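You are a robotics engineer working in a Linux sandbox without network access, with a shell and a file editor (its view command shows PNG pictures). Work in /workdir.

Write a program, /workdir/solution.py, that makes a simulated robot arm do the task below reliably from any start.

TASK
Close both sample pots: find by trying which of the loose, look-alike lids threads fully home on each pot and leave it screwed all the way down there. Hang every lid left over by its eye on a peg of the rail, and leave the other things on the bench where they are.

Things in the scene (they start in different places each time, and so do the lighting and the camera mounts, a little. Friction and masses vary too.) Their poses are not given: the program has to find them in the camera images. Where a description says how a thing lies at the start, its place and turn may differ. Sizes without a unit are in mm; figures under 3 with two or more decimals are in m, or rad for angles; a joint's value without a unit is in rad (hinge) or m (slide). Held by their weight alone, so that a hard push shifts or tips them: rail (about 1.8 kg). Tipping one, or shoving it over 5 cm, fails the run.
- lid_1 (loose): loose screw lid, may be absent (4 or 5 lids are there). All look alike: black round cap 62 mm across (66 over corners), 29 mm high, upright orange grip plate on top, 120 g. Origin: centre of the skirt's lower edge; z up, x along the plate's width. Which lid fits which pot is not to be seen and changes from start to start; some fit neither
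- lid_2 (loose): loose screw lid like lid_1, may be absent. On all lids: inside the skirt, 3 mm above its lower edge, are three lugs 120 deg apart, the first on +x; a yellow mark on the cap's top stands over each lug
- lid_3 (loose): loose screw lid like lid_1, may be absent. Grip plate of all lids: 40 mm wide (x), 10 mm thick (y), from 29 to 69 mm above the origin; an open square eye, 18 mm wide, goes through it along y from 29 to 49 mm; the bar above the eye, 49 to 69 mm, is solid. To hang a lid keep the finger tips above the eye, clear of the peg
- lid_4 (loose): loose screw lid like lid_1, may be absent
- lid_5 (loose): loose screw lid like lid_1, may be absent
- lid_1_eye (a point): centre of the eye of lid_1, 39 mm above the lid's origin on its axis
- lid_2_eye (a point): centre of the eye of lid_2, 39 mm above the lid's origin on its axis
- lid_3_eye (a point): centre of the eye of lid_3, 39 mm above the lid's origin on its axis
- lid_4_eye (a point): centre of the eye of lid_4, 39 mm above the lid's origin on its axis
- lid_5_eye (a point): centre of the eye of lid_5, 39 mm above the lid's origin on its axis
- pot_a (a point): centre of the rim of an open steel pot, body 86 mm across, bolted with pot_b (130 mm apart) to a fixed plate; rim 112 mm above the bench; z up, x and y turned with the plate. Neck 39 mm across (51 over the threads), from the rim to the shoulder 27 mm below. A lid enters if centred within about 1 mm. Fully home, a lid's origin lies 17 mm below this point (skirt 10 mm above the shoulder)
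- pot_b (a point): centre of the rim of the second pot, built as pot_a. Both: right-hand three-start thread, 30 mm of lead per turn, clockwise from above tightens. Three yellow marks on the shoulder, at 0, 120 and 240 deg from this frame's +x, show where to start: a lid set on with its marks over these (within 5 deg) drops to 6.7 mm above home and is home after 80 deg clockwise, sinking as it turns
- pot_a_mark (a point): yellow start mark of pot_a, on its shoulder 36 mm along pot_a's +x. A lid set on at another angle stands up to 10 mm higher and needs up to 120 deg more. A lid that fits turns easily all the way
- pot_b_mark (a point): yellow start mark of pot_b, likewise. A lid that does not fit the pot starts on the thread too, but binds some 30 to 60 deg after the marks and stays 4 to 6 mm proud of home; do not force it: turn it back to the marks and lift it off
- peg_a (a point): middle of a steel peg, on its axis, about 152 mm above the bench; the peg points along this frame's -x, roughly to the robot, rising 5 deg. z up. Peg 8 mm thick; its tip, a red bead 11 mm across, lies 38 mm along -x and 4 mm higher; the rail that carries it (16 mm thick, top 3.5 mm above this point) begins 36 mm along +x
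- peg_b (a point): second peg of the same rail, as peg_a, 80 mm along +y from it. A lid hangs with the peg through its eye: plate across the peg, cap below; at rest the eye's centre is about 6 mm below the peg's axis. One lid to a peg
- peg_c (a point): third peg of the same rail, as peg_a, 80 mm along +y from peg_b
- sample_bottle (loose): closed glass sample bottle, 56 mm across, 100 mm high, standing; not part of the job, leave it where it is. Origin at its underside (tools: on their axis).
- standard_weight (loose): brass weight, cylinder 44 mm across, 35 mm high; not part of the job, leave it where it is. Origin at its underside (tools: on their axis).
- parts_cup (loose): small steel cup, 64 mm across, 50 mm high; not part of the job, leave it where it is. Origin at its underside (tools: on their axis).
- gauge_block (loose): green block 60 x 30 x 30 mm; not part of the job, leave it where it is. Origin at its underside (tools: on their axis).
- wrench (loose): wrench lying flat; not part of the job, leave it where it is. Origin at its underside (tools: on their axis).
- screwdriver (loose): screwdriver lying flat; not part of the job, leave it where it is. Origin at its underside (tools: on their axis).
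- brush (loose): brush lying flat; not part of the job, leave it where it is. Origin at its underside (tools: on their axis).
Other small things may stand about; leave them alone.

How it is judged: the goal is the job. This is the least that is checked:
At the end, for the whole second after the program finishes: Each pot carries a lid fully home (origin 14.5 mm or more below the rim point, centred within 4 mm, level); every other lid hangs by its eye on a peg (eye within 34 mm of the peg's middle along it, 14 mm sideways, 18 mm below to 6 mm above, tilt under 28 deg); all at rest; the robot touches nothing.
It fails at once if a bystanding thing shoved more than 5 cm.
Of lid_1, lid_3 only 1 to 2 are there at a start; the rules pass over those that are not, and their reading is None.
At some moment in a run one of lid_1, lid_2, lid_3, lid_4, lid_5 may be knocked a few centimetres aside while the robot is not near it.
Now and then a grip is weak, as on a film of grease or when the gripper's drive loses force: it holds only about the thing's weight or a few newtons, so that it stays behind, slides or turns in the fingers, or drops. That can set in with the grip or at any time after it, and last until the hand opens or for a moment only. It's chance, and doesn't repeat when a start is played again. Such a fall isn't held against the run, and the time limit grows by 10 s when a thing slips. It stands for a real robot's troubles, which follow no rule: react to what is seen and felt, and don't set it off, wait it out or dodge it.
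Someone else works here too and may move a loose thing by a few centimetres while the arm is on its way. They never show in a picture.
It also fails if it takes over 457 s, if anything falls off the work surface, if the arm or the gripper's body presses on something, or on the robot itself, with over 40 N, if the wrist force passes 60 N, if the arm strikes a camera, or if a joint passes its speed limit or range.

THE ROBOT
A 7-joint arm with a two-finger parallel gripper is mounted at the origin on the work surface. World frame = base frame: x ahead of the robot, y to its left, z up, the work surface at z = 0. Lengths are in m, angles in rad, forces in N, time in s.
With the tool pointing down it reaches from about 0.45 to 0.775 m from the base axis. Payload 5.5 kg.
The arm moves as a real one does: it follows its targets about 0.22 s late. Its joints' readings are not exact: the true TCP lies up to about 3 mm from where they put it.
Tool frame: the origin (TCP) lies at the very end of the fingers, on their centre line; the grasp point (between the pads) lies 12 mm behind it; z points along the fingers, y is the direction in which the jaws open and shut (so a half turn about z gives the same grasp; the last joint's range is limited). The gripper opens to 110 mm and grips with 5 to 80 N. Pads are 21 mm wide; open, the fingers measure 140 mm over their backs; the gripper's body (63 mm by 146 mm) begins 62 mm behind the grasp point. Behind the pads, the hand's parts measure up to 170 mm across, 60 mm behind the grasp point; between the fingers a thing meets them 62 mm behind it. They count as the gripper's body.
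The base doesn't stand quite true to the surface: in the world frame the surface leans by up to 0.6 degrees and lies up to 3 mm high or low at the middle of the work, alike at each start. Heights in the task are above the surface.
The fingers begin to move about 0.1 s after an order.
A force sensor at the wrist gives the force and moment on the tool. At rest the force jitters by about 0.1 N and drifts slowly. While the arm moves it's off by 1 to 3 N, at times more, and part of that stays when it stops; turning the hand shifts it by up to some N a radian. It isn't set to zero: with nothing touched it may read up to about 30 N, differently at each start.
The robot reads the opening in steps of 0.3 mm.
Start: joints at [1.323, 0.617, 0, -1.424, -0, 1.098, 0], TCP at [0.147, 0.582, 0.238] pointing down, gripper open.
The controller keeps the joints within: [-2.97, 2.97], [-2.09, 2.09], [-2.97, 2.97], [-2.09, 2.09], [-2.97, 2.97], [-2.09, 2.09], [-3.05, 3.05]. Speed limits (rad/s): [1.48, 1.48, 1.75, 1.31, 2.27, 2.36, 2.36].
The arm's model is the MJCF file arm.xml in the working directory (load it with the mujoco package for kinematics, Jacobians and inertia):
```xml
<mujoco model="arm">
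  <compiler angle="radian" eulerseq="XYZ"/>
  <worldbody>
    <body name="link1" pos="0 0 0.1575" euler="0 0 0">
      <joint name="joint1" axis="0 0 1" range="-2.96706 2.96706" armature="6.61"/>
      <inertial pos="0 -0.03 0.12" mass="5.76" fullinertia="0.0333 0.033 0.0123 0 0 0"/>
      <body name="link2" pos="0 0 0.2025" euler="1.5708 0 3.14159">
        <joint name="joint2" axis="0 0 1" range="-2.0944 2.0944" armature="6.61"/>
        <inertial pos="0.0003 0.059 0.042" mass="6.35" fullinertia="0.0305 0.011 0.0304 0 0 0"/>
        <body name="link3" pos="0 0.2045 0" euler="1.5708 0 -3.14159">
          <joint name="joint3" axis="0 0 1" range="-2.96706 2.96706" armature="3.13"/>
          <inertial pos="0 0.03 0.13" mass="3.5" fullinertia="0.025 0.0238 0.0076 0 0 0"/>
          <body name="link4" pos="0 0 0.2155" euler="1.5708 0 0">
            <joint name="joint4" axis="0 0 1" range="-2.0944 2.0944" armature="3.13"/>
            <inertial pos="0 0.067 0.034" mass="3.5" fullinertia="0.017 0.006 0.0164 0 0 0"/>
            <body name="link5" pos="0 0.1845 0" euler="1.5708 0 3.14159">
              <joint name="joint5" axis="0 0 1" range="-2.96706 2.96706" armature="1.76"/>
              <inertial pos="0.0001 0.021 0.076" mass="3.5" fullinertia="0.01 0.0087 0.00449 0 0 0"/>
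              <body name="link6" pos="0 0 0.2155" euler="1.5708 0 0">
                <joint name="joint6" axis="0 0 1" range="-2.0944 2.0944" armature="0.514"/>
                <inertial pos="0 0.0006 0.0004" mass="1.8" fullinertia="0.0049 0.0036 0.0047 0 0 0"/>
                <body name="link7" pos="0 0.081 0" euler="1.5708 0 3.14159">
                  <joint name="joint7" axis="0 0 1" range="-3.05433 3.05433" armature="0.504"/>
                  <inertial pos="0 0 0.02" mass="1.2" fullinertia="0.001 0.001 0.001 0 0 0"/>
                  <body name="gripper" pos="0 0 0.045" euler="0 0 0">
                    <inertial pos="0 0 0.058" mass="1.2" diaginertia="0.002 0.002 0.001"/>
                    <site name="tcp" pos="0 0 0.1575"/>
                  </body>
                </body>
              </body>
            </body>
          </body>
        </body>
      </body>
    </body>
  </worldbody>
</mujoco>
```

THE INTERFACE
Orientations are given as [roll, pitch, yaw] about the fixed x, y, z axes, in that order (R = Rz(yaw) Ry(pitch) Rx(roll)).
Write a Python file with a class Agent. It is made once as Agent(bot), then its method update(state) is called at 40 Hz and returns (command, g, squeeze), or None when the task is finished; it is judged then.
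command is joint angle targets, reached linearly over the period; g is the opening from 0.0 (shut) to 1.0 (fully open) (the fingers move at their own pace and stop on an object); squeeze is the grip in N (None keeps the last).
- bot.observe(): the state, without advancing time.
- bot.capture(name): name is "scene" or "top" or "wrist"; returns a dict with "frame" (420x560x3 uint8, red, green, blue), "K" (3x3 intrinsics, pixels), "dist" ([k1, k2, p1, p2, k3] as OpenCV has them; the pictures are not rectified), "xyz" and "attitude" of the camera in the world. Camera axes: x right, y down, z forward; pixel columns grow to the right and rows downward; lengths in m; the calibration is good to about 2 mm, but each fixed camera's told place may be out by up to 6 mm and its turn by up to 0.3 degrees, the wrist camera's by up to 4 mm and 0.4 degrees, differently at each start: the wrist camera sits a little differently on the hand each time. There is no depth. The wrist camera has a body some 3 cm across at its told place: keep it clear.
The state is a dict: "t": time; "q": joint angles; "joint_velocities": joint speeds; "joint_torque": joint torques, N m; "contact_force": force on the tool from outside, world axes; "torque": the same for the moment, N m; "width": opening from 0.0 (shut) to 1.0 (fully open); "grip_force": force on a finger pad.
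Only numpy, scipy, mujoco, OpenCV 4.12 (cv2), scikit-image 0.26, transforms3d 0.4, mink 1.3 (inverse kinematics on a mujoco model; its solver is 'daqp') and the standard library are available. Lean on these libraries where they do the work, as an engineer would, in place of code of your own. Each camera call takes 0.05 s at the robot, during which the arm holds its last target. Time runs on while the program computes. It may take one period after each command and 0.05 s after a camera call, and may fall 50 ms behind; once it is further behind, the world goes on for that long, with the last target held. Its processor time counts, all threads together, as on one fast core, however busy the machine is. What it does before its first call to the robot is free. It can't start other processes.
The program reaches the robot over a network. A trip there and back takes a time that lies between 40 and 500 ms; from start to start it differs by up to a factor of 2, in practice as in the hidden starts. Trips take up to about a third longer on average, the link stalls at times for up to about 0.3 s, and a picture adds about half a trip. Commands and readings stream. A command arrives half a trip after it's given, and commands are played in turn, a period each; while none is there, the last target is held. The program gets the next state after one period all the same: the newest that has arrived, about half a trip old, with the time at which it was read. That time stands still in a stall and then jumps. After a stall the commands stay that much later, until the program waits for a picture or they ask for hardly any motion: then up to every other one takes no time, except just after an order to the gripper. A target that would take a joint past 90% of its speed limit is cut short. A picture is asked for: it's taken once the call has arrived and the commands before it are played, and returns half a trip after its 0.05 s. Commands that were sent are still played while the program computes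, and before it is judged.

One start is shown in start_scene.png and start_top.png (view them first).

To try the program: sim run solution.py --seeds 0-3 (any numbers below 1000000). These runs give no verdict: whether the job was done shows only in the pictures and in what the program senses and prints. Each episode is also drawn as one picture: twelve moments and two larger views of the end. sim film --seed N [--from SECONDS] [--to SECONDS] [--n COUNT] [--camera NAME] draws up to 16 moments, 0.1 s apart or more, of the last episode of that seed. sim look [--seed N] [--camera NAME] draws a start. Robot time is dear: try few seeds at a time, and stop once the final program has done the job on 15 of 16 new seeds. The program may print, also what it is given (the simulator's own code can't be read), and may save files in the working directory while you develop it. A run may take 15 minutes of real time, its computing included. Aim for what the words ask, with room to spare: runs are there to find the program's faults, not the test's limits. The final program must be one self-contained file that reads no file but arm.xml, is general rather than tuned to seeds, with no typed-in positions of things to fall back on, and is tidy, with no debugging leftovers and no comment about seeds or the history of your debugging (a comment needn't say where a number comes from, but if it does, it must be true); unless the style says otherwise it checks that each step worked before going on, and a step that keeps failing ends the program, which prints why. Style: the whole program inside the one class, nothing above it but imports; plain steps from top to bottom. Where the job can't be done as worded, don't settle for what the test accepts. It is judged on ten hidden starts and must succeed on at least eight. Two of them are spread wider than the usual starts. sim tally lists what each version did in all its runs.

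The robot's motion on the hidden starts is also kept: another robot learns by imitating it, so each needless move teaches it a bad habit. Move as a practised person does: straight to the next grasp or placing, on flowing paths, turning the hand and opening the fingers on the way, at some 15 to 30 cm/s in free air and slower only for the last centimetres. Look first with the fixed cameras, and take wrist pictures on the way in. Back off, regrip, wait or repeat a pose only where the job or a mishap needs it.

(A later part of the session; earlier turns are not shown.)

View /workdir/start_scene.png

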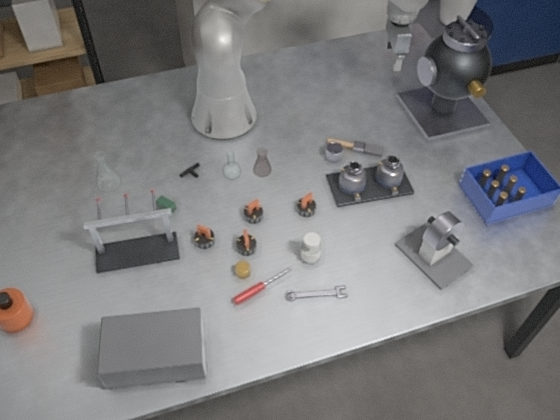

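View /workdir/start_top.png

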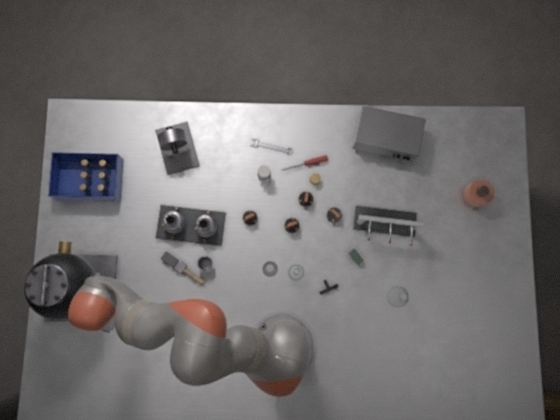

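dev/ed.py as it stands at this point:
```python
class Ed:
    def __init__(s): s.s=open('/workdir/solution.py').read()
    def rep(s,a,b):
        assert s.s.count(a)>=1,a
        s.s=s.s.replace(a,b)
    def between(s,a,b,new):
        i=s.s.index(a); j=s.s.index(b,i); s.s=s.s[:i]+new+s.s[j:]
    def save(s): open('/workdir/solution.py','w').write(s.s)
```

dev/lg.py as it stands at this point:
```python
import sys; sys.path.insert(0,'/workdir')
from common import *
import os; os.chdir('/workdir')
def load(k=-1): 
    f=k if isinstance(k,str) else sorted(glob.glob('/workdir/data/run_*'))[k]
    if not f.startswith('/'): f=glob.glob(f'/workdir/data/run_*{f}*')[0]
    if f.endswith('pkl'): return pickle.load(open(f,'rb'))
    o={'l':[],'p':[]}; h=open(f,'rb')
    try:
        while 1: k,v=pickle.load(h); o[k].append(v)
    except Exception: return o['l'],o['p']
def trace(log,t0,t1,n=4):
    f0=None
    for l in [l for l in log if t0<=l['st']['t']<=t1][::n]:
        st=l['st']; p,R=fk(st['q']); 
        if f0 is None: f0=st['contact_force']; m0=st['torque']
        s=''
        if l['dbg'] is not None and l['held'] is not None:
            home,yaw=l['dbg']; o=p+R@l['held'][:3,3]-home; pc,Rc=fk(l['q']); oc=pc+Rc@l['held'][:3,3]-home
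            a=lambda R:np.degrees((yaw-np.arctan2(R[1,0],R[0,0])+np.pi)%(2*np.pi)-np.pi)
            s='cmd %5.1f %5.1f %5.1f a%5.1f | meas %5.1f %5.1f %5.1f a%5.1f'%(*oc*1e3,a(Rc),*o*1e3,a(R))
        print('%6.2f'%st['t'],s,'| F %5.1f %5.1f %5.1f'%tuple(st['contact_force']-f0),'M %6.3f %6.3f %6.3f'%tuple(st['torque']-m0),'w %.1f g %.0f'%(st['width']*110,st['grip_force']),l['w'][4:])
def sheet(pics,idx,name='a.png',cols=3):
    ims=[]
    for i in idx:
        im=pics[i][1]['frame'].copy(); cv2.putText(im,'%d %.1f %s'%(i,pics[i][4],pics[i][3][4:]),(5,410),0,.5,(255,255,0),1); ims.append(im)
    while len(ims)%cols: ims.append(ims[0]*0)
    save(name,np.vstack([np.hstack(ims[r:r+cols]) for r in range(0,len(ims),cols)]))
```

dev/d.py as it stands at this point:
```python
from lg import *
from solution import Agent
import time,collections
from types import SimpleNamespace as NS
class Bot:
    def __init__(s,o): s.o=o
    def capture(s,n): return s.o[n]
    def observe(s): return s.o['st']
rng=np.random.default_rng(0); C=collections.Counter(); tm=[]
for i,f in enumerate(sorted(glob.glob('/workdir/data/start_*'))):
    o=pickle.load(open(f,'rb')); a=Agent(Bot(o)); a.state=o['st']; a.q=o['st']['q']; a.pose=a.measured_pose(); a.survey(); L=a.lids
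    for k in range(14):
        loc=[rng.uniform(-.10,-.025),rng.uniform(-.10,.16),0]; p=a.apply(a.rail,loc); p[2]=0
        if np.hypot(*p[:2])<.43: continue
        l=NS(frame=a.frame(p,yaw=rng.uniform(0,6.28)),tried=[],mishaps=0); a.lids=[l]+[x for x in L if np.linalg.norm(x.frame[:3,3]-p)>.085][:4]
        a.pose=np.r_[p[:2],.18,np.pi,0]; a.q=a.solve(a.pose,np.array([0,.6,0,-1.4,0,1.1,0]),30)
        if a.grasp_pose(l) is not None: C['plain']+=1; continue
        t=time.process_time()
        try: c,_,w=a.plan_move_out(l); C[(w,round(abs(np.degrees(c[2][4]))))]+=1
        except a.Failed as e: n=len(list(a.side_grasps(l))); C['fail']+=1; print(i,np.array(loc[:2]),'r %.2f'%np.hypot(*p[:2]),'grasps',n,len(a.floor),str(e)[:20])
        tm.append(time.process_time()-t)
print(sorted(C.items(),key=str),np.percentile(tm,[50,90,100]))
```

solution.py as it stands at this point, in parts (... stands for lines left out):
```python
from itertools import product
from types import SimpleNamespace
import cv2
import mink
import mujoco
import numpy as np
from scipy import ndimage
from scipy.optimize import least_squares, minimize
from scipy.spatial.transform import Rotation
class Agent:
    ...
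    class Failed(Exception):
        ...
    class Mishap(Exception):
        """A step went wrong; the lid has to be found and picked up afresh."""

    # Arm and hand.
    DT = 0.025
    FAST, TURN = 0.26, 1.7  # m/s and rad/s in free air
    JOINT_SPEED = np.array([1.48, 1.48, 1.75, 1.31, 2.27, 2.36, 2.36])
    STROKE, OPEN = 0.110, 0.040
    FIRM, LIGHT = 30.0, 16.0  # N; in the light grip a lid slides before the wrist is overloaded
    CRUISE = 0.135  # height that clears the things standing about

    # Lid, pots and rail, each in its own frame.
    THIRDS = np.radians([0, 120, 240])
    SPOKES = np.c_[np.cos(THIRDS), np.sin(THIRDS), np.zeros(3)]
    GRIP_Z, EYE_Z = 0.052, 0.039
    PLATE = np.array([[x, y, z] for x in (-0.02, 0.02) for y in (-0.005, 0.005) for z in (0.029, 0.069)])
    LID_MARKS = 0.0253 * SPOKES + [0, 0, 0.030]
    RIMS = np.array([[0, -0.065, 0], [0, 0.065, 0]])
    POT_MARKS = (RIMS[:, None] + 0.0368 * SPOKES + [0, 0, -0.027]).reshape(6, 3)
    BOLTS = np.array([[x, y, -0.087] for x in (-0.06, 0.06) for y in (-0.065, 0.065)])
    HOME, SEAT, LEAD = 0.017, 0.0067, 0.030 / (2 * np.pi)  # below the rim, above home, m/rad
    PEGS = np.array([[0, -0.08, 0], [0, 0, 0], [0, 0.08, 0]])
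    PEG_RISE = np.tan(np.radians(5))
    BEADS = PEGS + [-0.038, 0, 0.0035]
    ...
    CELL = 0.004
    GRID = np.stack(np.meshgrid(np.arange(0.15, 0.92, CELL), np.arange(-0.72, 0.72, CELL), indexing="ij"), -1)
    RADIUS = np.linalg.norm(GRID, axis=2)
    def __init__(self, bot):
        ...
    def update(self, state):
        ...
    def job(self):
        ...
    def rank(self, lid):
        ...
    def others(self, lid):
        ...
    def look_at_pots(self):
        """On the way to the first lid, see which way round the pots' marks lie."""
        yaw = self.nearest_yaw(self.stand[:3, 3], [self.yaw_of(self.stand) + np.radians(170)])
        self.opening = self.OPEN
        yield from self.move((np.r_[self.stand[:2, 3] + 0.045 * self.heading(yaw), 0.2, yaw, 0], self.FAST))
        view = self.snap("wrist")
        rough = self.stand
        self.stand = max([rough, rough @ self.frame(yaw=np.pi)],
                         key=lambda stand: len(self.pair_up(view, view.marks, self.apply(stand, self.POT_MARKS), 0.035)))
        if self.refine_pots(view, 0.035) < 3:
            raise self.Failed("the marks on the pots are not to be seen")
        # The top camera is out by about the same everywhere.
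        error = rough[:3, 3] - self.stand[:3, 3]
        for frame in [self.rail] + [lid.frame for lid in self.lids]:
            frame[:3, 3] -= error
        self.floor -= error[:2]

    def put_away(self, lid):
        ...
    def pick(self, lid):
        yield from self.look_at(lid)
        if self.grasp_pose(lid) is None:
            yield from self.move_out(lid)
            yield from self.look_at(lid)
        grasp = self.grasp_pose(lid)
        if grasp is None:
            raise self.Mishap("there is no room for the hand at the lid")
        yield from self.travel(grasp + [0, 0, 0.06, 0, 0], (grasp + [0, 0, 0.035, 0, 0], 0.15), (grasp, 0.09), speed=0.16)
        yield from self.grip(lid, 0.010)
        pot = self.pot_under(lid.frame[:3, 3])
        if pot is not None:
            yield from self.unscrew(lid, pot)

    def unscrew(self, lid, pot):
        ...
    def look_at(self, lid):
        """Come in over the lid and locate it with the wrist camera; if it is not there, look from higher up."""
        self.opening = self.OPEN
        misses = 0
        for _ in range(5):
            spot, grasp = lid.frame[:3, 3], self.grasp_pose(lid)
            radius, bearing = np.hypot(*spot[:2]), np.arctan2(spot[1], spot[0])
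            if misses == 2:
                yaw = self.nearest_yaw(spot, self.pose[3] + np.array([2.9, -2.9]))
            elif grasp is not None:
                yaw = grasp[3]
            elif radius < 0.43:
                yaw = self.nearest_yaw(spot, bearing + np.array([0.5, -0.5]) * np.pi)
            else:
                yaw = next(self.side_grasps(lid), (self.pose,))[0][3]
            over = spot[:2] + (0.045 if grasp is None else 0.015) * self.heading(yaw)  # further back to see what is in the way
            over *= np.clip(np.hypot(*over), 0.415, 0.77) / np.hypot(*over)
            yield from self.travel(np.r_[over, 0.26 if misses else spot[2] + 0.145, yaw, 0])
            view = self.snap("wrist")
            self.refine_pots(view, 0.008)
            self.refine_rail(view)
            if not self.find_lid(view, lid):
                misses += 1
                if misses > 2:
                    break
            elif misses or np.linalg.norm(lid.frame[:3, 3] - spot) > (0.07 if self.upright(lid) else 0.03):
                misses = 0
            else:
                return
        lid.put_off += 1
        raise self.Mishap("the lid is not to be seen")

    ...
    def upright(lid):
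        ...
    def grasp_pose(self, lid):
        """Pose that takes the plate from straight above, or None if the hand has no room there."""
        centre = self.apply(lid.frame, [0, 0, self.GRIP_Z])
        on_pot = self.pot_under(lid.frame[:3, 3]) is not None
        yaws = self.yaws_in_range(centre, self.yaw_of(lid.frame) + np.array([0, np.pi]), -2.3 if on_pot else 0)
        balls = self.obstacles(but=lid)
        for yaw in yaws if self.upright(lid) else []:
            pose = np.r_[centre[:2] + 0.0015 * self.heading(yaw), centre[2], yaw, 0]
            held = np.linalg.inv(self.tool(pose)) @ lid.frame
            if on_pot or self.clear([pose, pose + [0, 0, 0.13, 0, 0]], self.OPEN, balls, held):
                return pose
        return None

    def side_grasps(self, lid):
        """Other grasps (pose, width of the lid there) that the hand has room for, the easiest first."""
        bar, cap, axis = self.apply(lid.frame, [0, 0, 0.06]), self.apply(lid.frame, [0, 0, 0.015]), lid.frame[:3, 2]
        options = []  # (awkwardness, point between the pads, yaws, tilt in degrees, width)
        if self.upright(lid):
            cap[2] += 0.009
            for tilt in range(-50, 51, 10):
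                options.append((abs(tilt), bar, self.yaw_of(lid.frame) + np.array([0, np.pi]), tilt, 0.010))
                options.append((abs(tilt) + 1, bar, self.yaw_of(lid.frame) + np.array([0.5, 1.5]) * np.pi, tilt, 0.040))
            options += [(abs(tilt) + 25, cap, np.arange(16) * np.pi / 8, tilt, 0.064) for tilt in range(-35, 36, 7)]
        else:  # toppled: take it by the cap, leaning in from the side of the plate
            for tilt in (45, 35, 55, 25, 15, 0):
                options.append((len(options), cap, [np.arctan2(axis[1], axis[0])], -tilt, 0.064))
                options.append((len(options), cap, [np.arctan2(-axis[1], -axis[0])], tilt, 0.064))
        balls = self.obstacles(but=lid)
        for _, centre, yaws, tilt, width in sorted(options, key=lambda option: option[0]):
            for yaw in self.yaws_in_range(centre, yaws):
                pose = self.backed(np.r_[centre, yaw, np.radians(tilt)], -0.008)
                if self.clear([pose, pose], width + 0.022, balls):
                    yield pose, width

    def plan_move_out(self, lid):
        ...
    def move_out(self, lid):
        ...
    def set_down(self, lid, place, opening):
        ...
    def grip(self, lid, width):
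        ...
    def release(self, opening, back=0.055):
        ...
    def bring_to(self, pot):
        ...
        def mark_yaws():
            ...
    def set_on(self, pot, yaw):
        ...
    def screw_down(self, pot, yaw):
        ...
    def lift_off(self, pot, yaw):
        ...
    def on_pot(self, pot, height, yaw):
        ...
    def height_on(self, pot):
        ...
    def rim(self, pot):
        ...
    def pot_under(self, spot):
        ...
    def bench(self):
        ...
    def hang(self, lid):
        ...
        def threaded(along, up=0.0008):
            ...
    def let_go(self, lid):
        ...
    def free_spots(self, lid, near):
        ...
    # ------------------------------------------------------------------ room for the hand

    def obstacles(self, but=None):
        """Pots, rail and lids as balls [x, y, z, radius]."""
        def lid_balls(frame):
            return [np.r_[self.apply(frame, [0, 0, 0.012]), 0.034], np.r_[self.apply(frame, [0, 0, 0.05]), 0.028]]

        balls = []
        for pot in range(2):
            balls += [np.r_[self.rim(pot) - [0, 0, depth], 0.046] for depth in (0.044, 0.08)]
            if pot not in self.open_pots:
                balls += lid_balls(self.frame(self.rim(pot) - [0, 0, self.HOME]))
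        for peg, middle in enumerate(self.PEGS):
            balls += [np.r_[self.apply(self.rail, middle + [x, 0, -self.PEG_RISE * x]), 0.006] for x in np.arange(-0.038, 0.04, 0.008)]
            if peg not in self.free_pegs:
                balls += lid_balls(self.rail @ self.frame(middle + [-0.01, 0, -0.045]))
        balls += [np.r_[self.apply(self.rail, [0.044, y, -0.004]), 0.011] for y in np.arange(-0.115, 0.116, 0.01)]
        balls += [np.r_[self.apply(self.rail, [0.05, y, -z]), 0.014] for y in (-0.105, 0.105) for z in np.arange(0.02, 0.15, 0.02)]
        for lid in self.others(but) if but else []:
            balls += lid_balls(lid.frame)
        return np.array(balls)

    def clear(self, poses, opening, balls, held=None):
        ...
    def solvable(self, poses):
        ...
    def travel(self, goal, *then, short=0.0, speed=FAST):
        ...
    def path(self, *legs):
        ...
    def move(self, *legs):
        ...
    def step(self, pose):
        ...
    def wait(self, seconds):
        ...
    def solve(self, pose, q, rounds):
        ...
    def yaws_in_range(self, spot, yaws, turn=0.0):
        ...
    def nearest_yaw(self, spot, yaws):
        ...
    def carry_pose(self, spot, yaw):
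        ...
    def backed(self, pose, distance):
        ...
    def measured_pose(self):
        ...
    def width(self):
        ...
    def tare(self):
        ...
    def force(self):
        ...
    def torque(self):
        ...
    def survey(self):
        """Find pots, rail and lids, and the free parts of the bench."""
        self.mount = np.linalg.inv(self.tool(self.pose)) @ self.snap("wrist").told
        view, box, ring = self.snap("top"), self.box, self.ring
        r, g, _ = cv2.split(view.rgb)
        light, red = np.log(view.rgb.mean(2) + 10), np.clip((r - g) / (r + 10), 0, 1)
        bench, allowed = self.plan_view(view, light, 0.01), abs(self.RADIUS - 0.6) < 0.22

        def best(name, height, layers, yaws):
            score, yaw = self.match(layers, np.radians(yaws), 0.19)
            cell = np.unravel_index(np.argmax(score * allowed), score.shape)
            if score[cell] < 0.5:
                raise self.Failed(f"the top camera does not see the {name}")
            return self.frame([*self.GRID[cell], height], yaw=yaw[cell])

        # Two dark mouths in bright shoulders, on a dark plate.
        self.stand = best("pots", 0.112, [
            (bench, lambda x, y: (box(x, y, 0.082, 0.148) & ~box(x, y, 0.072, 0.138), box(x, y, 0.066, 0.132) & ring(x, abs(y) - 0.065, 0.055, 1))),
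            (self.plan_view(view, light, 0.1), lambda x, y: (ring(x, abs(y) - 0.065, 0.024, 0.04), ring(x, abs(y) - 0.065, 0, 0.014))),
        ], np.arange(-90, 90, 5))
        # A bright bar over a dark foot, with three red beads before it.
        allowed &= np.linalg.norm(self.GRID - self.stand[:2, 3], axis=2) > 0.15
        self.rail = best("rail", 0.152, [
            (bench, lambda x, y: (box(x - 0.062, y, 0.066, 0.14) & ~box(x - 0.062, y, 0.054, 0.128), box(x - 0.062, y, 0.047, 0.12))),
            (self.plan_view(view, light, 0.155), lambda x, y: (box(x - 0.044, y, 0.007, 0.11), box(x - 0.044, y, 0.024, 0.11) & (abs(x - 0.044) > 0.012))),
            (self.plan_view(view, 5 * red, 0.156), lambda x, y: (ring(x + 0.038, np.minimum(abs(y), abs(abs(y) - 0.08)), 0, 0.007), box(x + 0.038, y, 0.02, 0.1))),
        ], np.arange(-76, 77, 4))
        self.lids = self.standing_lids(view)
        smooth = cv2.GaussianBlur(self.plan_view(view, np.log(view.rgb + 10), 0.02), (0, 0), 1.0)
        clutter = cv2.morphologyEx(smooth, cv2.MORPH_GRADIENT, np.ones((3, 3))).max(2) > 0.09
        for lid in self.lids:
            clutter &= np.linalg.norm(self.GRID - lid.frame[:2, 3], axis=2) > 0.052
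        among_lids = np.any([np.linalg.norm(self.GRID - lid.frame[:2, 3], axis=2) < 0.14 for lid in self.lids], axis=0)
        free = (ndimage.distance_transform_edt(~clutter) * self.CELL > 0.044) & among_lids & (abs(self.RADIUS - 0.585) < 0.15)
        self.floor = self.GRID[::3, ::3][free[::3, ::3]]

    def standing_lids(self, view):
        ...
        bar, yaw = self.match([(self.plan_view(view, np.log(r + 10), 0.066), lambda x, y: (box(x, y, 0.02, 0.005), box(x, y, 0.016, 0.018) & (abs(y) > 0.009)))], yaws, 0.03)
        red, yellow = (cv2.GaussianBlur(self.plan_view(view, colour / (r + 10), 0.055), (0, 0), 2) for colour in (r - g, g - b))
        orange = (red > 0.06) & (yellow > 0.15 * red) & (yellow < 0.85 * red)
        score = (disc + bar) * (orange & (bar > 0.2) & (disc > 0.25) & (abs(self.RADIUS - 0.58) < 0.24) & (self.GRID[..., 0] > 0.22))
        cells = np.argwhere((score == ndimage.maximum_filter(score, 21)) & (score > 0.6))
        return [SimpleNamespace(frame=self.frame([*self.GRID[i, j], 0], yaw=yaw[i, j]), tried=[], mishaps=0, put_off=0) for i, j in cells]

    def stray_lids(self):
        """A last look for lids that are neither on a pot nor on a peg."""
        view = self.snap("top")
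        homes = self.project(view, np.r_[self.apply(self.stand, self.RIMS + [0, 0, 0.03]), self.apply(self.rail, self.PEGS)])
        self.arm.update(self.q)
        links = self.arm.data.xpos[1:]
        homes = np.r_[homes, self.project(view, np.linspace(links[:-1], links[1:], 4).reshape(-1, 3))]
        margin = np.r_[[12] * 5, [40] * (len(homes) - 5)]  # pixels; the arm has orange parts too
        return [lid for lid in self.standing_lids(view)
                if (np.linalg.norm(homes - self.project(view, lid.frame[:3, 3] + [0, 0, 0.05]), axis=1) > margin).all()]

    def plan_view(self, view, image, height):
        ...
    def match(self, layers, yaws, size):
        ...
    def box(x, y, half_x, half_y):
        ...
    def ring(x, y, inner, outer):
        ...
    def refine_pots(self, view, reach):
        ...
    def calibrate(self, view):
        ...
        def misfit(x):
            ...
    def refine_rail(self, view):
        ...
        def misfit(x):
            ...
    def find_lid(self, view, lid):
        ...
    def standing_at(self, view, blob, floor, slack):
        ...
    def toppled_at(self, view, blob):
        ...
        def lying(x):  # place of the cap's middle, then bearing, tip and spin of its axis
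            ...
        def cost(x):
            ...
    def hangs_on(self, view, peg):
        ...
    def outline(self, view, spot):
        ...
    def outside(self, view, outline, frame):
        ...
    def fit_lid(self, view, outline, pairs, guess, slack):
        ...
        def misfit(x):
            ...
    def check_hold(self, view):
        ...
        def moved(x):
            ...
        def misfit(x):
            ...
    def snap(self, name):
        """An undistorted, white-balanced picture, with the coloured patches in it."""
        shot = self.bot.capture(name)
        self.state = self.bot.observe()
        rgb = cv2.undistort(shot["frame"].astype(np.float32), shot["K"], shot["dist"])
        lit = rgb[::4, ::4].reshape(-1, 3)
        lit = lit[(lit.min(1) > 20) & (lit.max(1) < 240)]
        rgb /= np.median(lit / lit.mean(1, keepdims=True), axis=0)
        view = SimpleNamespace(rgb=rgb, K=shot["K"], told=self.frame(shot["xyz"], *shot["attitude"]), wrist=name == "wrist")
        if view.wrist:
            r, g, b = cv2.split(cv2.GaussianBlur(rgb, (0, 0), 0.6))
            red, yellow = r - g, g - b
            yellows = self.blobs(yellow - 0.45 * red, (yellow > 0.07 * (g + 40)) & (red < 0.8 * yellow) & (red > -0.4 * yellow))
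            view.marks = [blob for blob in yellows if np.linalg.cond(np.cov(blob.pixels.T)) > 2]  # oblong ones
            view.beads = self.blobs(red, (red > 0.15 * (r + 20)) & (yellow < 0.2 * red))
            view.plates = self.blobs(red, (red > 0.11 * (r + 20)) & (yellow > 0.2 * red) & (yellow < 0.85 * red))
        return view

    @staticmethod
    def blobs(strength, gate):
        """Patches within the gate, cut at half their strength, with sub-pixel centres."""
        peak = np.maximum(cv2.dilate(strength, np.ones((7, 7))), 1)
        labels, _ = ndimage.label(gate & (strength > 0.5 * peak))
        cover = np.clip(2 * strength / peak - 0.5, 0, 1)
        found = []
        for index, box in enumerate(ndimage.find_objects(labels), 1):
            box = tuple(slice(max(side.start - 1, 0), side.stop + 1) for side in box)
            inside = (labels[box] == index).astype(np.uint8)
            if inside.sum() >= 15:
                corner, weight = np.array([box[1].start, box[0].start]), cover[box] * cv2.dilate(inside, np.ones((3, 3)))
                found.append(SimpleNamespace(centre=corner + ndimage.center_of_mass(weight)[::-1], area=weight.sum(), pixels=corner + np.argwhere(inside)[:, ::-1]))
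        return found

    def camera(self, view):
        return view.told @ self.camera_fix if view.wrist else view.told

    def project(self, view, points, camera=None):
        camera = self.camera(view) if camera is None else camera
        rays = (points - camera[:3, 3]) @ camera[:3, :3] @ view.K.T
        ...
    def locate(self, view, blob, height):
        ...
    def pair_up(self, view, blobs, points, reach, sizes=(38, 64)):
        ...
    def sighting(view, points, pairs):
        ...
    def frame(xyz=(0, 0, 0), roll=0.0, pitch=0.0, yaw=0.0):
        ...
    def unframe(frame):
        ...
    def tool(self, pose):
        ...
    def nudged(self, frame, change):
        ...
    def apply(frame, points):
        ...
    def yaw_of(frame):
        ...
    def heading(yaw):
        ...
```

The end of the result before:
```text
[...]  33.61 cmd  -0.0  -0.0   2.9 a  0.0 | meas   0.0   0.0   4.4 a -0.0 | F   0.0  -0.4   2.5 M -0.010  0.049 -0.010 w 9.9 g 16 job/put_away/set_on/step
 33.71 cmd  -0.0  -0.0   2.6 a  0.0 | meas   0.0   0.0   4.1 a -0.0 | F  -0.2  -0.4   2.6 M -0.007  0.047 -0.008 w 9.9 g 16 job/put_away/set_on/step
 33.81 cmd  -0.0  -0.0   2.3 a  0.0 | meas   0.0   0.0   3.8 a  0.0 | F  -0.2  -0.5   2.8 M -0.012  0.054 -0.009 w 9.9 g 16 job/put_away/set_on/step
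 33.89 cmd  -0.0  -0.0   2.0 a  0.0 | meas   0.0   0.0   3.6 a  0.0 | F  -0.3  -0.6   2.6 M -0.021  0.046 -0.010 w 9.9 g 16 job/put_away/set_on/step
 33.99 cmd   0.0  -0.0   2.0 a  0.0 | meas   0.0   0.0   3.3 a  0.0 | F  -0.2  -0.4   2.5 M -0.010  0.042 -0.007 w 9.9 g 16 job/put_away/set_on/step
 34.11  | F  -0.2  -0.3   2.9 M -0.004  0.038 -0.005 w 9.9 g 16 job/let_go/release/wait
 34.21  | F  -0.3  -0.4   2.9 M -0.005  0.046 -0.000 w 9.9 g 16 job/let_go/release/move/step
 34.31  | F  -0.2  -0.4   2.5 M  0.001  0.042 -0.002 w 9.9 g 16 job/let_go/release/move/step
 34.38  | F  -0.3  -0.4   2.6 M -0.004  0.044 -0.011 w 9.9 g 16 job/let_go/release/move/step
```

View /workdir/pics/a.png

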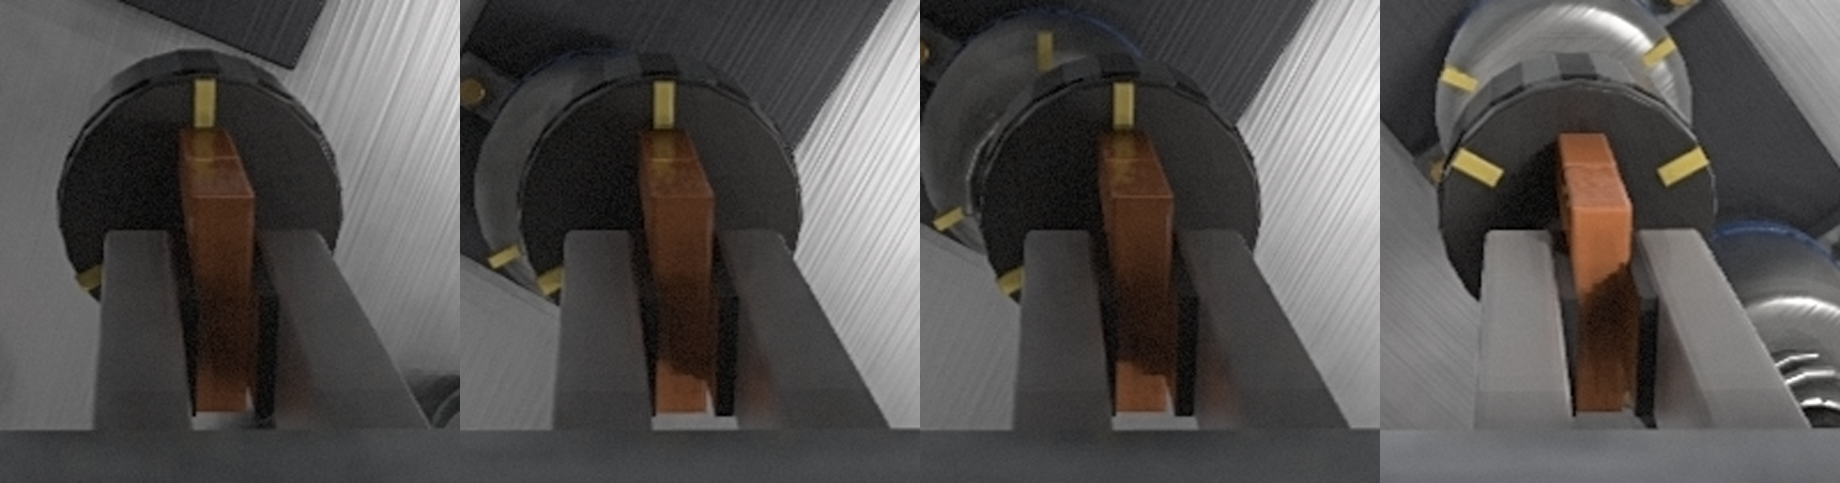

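```bash
cd /workdir/dev && cat > g.py <<'E'
from lg import *
from solution import Agent
class Bot:
    def capture(s,n): return s.c
    def observe(s): return None
b=Bot(); a=Agent(b)
l,p=load('35a8')
for i in (4,5):
    b.c=p[i][1]; v=a.snap('wrist')
    m=min(v.marks,key=lambda m:np.linalg.norm(m.centre-[309,205])); print(m.centre,m.area,m.pixels.min(0),m.pixels.max(0))
    c=int(round(m.centre[0])); x=cv2.GaussianBlur(v.rgb,(0,0),.6)[190:234,c-1:c+2].mean(1)
    r,g,bl=x.T; print(np.array([np.arange(190,234),r,g,r-g,g-bl]).round().astype(int))
E
python g.py
```

```text
[308.3728 209.9376] 256.02942 [304 195] [313 227]
[[190 191 192 193 194 195 196 197 198 199 200 201 202 203 204 205 206 207 208 209 210 211 212 213 214 215 216 217 218 219 220 221 222 223 224 225 226 227 228
  229 230 231 232 233]
 [ 28  30  38  40  64 103 123 126 125 123 122 122 122 122 122 122 123 122 117 112 108 104 103 104  99  72  56  59  66  70  73  77  79  81  82  81  80  81  89
  100  92  86  85  86]
 [ 28  29  36  35  57  94 112 113 112 111 109 109 109 109 109 109 110 109 104 100  96  93  92  93  87  59  41  43  48  51  54  57  58  60  60  59  58  58  65
   77  69  63  62  63]
 [  0   1   2   4   6   8  10  12  13  13  13  13  13  13  13  13  13  12  12  12  12  11  11  11  12  13  15  16  18  19  20  20  21  21  22  22  23  23  24
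   23  23  23  23  23]
 [  1   3   7  13  22  32  40  45  48  49  50  50  50  50  50  50  49  49  48  46  45  44  41  38  35  31  28  26  26  27  27  28  29  29  29  29  29  28  29
   30  30  30  29  27]]
[308.0971 213.1844] 277.72028 [304 195] [312 232]
[[190 191 192 193 194 195 196 197 198 199 200 201 202 203 204 205 206 207 208 209 210 211 212 213 214 215 216 217 218 219 220 221 222 223 224 225 226 227 228
  229 230 231 232 233]
 [ 30  18  26  32  36  72 110 126 127 126 125 125 125 125 125 126 125 125 123 119 113 108 105  99  82  67  44  43  50  57  65  70  74  78  81  80  81  84  90
  106  98  90  89  88]
 [ 30  18  24  30  32  65 101 115 115 113 112 112 112 112 112 113 112 112 110 106 100  97  94  88  71  56  32  29  34  40  47  52  56  59  61  59  59  61  66
   82  73  66  65  63]
 [  1   1   1   3   4   7   9  11  12  13  13  13  13  13  13  13  13  13  13  12  12  12  11  11  11  11  12  14  16  17  18  18  18  19  20  21  22  23  23
   24  24  24  24  24]
 [  0   1   3   7  14  24  34  42  47  49  50  50  51  50  50  50  50  49  49  47  46  44  41  37  33  28  23  21  21  22  23  25  27  29  29  30  30  31  32
   33  33  33  31  30]]
```

```bash
cd /workdir/dev && cp ../solution.py old.py && cat > e2.py <<'E'
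from ed import Ed
e=Ed()
e.rep("""            yellows = self.blobs(yellow - 0.45 * red, (yellow > 0.07 * (g + 40)) & (red < 0.8 * yellow) & (red > -0.4 * yellow))
""","""            hue = red / np.maximum(yellow, 1)
            yellows = self.blobs(yellow - 0.45 * red, (yellow > 0.07 * (g + 40)) & (hue < 0.8) & (hue > -0.4), hue)
""")
e.between("    def blobs(strength","    def camera(self",'''    def blobs(strength, gate, hue=None):
        """Patches within the gate, cut at half their strength, with sub-pixel centres."""
        peak = np.maximum(cv2.dilate(strength, np.ones((7, 7))), 1)
        labels, _ = ndimage.label(gate & (strength > 0.5 * peak))
        cover = np.clip(2 * strength / peak - 0.5, 0, 1)
        found = []
        for index, box in enumerate(ndimage.find_objects(labels), 1):
            box = tuple(slice(max(side.start - 1, 0), side.stop + 1) for side in box)
            inside = labels[box] == index
            if hue is not None and inside.sum() >= 15:  # cut off a mark's mirror image in the orange plate
                core = inside & (strength[box] > 0.8 * strength[box][inside].max())
                inside &= hue[box] < np.median(hue[box][core]) + 0.22
            if inside.sum() >= 15:
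                corner = np.array([box[1].start, box[0].start])
                weight = cover[box] * cv2.dilate(inside.astype(np.uint8), np.ones((3, 3)))
                found.append(SimpleNamespace(centre=corner + ndimage.center_of_mass(weight)[::-1], area=weight.sum(),
                                             pixels=corner + np.argwhere(inside)[:, ::-1]))
        return found

''')
# bottle
e.rep("""        self.lids = self.standing_lids(view)
        smooth""","""        self.lids = self.standing_lids(view)
        if len(self.lids) < 2:
            raise self.Failed("the top camera does not see the lids")
        from_lids = np.min([np.linalg.norm(self.GRID - lid.frame[:2, 3], axis=2) for lid in self.lids], axis=0)
        self.bottles = self.pale_discs(view, from_lids < 0.2)
        smooth""")
e.between("        clutter = cv2.morph","        self.floor = self.GRID","""        clutter = (cv2.morphologyEx(smooth, cv2.MORPH_GRADIENT, np.ones((3, 3))).max(2) > 0.09) & (from_lids > 0.052)
        free = (ndimage.distance_transform_edt(~clutter) * self.CELL > 0.044) & (from_lids < 0.14) & (abs(self.RADIUS - 0.585) < 0.15)
""")
e.rep("    def stray_lids(self):",'''    def pale_discs(self, view, allowed):
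        """Places that look like the bottle's cap: a round edge about an even, colourless middle."""
        top = self.plan_view(view, view.rgb, 0.1)
        slope_x, slope_y = np.gradient(cv2.GaussianBlur(np.log(top.mean(2) + 10), (0, 0), 0.7))
        edge = (slope_x + 1j * slope_y) ** 2  # squared, so that it does not matter which side is the brighter
        edge /= abs(edge) + 0.012 ** 2
        x, y = self.CELL * np.mgrid[-8:9, -8:9]
        rim, middle = self.ring(x, y, 0.022, 0.030), self.ring(x, y, 0, 0.017)
        score = ndimage.correlate(edge, rim / rim.sum() * np.exp(2j * np.arctan2(y, x))).real
        score -= 0.7 * ndimage.correlate(abs(edge), middle / middle.sum())
        score *= allowed & (top[..., 2] > 0.85 * top[..., 0])
        return self.GRID[(score == ndimage.maximum_filter(score, 15)) & (score > 0.335)]

    def stray_lids(self):''')
e.rep("        self.floor -= error[:2]\n","        self.floor -= error[:2]\n        self.bottles -= error[:2]\n")
e.rep('''"""Pots, rail and lids as balls''','''"""Pots, rail, bottle and lids as balls''')
e.rep("        balls = []\n        for pot","        balls = [np.r_[spot, z, 0.028] for spot in self.bottles for z in (0.025, 0.05, 0.077)]\n        for pot")
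e.rep("""        balls = self.obstacles(but=lid)
        for yaw in yaws if""","""        balls = self.obstacles(but=lid)
        balls = balls[balls[:, 2] > 0.1]  # below this the fingers stay within the lid's outline
        for yaw in yaws if""")
e.rep("    STROKE, OPEN = 0.110, 0.040\n","    STROKE, OPEN = 0.110, 0.027  # at this opening the fingers are no wider than a lid\n")
e.rep("self.travel(grasp + [0, 0, 0.06, 0, 0], (grasp + [0, 0, 0.035, 0, 0], 0.15), (grasp, 0.09), speed=0.16)","self.travel(grasp + [0, 0, 0.075, 0, 0], (grasp + [0, 0, 0.035, 0, 0], 0.15), (grasp, 0.09), speed=0.16)")
e.rep("for _ in range(5):\n            spot, grasp","for _ in range(7):\n            spot, grasp")
e.rep("""> (0.07 if self.upright(lid) else 0.03):
                misses = 0""","""> 0.014:
                misses = 0  # it has been moved and may still be sliding""")
e.rep("""        self.opening = self.OPEN
        misses = 0""","""        self.opening = self.OPEN
        misses = 0""")
e.save()
E
python e2.py; cat > g.py <<'E'
from lg import *
import solution, old
class Bot:
    def capture(s,n): return s.c
    def observe(s): return s.st
b=Bot(); b.st=None; a=solution.Agent(b); o=old.Agent(b)
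D=[]
for f in sorted(glob.glob('/workdir/data/run_*'))[-12:]:
    l,p=load(f); out=[]
    for x in p:
        if x[0]!='wrist': continue
        b.c=x[1]; v=a.snap('wrist'); w=o.snap('wrist')
        for m in w.marks:
            if not 50<m.area<320 or not v.marks: continue
            n=min(v.marks,key=lambda n:np.linalg.norm(m.centre-n.centre)); D.append(np.linalg.norm(m.centre-n.centre))
            if x[5] is not None and np.linalg.norm(m.centre-[309,205])<16: out.append('%d>%d(%.1f)'%(m.area,n.area,n.centre[1]-m.centre[1]))
    print(f[-8:],*out)
print(np.percentile(D,[50,75,90,95,98]))
for i,f in enumerate(sorted(glob.glob('/workdir/data/start_*'))):
    S=pickle.load(open(f,'rb')); b.capture=lambda n:S[n]; b.st=a.state=S['st']; a.q=S['st']['q']; a.pose=a.measured_pose(); a.survey(); print(i,len(a.lids),a.bottles.tolist().__len__(),end=' | ')
E
python g.py
```

```text
5.89.pkl
5.91.pkl 184>178(-0.4) 180>175(-0.3) 201>192(-0.5)
2.67.pkl 201>192(-0.5) 203>195(-0.5) 173>170(-0.2)
510d.pkl
2a79.pks 210>204(-0.3) 214>204(-0.6) 201>195(-0.3) 196>191(-0.3) 208>198(-0.6) 209>202(-0.4)
41a5.pks 212>195(-1.0) 197>188(-0.5) 196>187(-0.6)
f707.pks 221>206(-0.9) 255>210(-2.7) 190>181(-0.5) 178>175(-0.2) 205>191(-0.9)
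7540.pks 174>171(-0.2) 175>171(-0.2) 195>191(-0.2) 170>166(-0.3)
938e.pks 195>182(-0.8) 208>185(-1.5) 185>170(-1.0) 176>170(-0.4)
1eb4.pks 216>201(-0.8)
f407.pks 202>196(-0.3)
35a8.pks 256>182(-5.0) 277>168(-7.9) 247>165(-5.9)
[0.     0.     0.3446 0.7626 1.4597]
0 4 1 | 1 4 1 | 2 4 1 | 3 5 0 | 4 4 1 | 5 4 1 | 6 4 0 | 7 4 3 | 8 4 1 | 9 4 2 | 10 5 1 | 11 5 1 | 12 4 1 | 13 4 1 | 14 4 0 | 15 5 1 | 16 5 1 | 17 5 1 | 18 4 1 | 19 4 1 | 20 5 1 | 21 4 0 | 22 4 0 | 23 4 0 |
```

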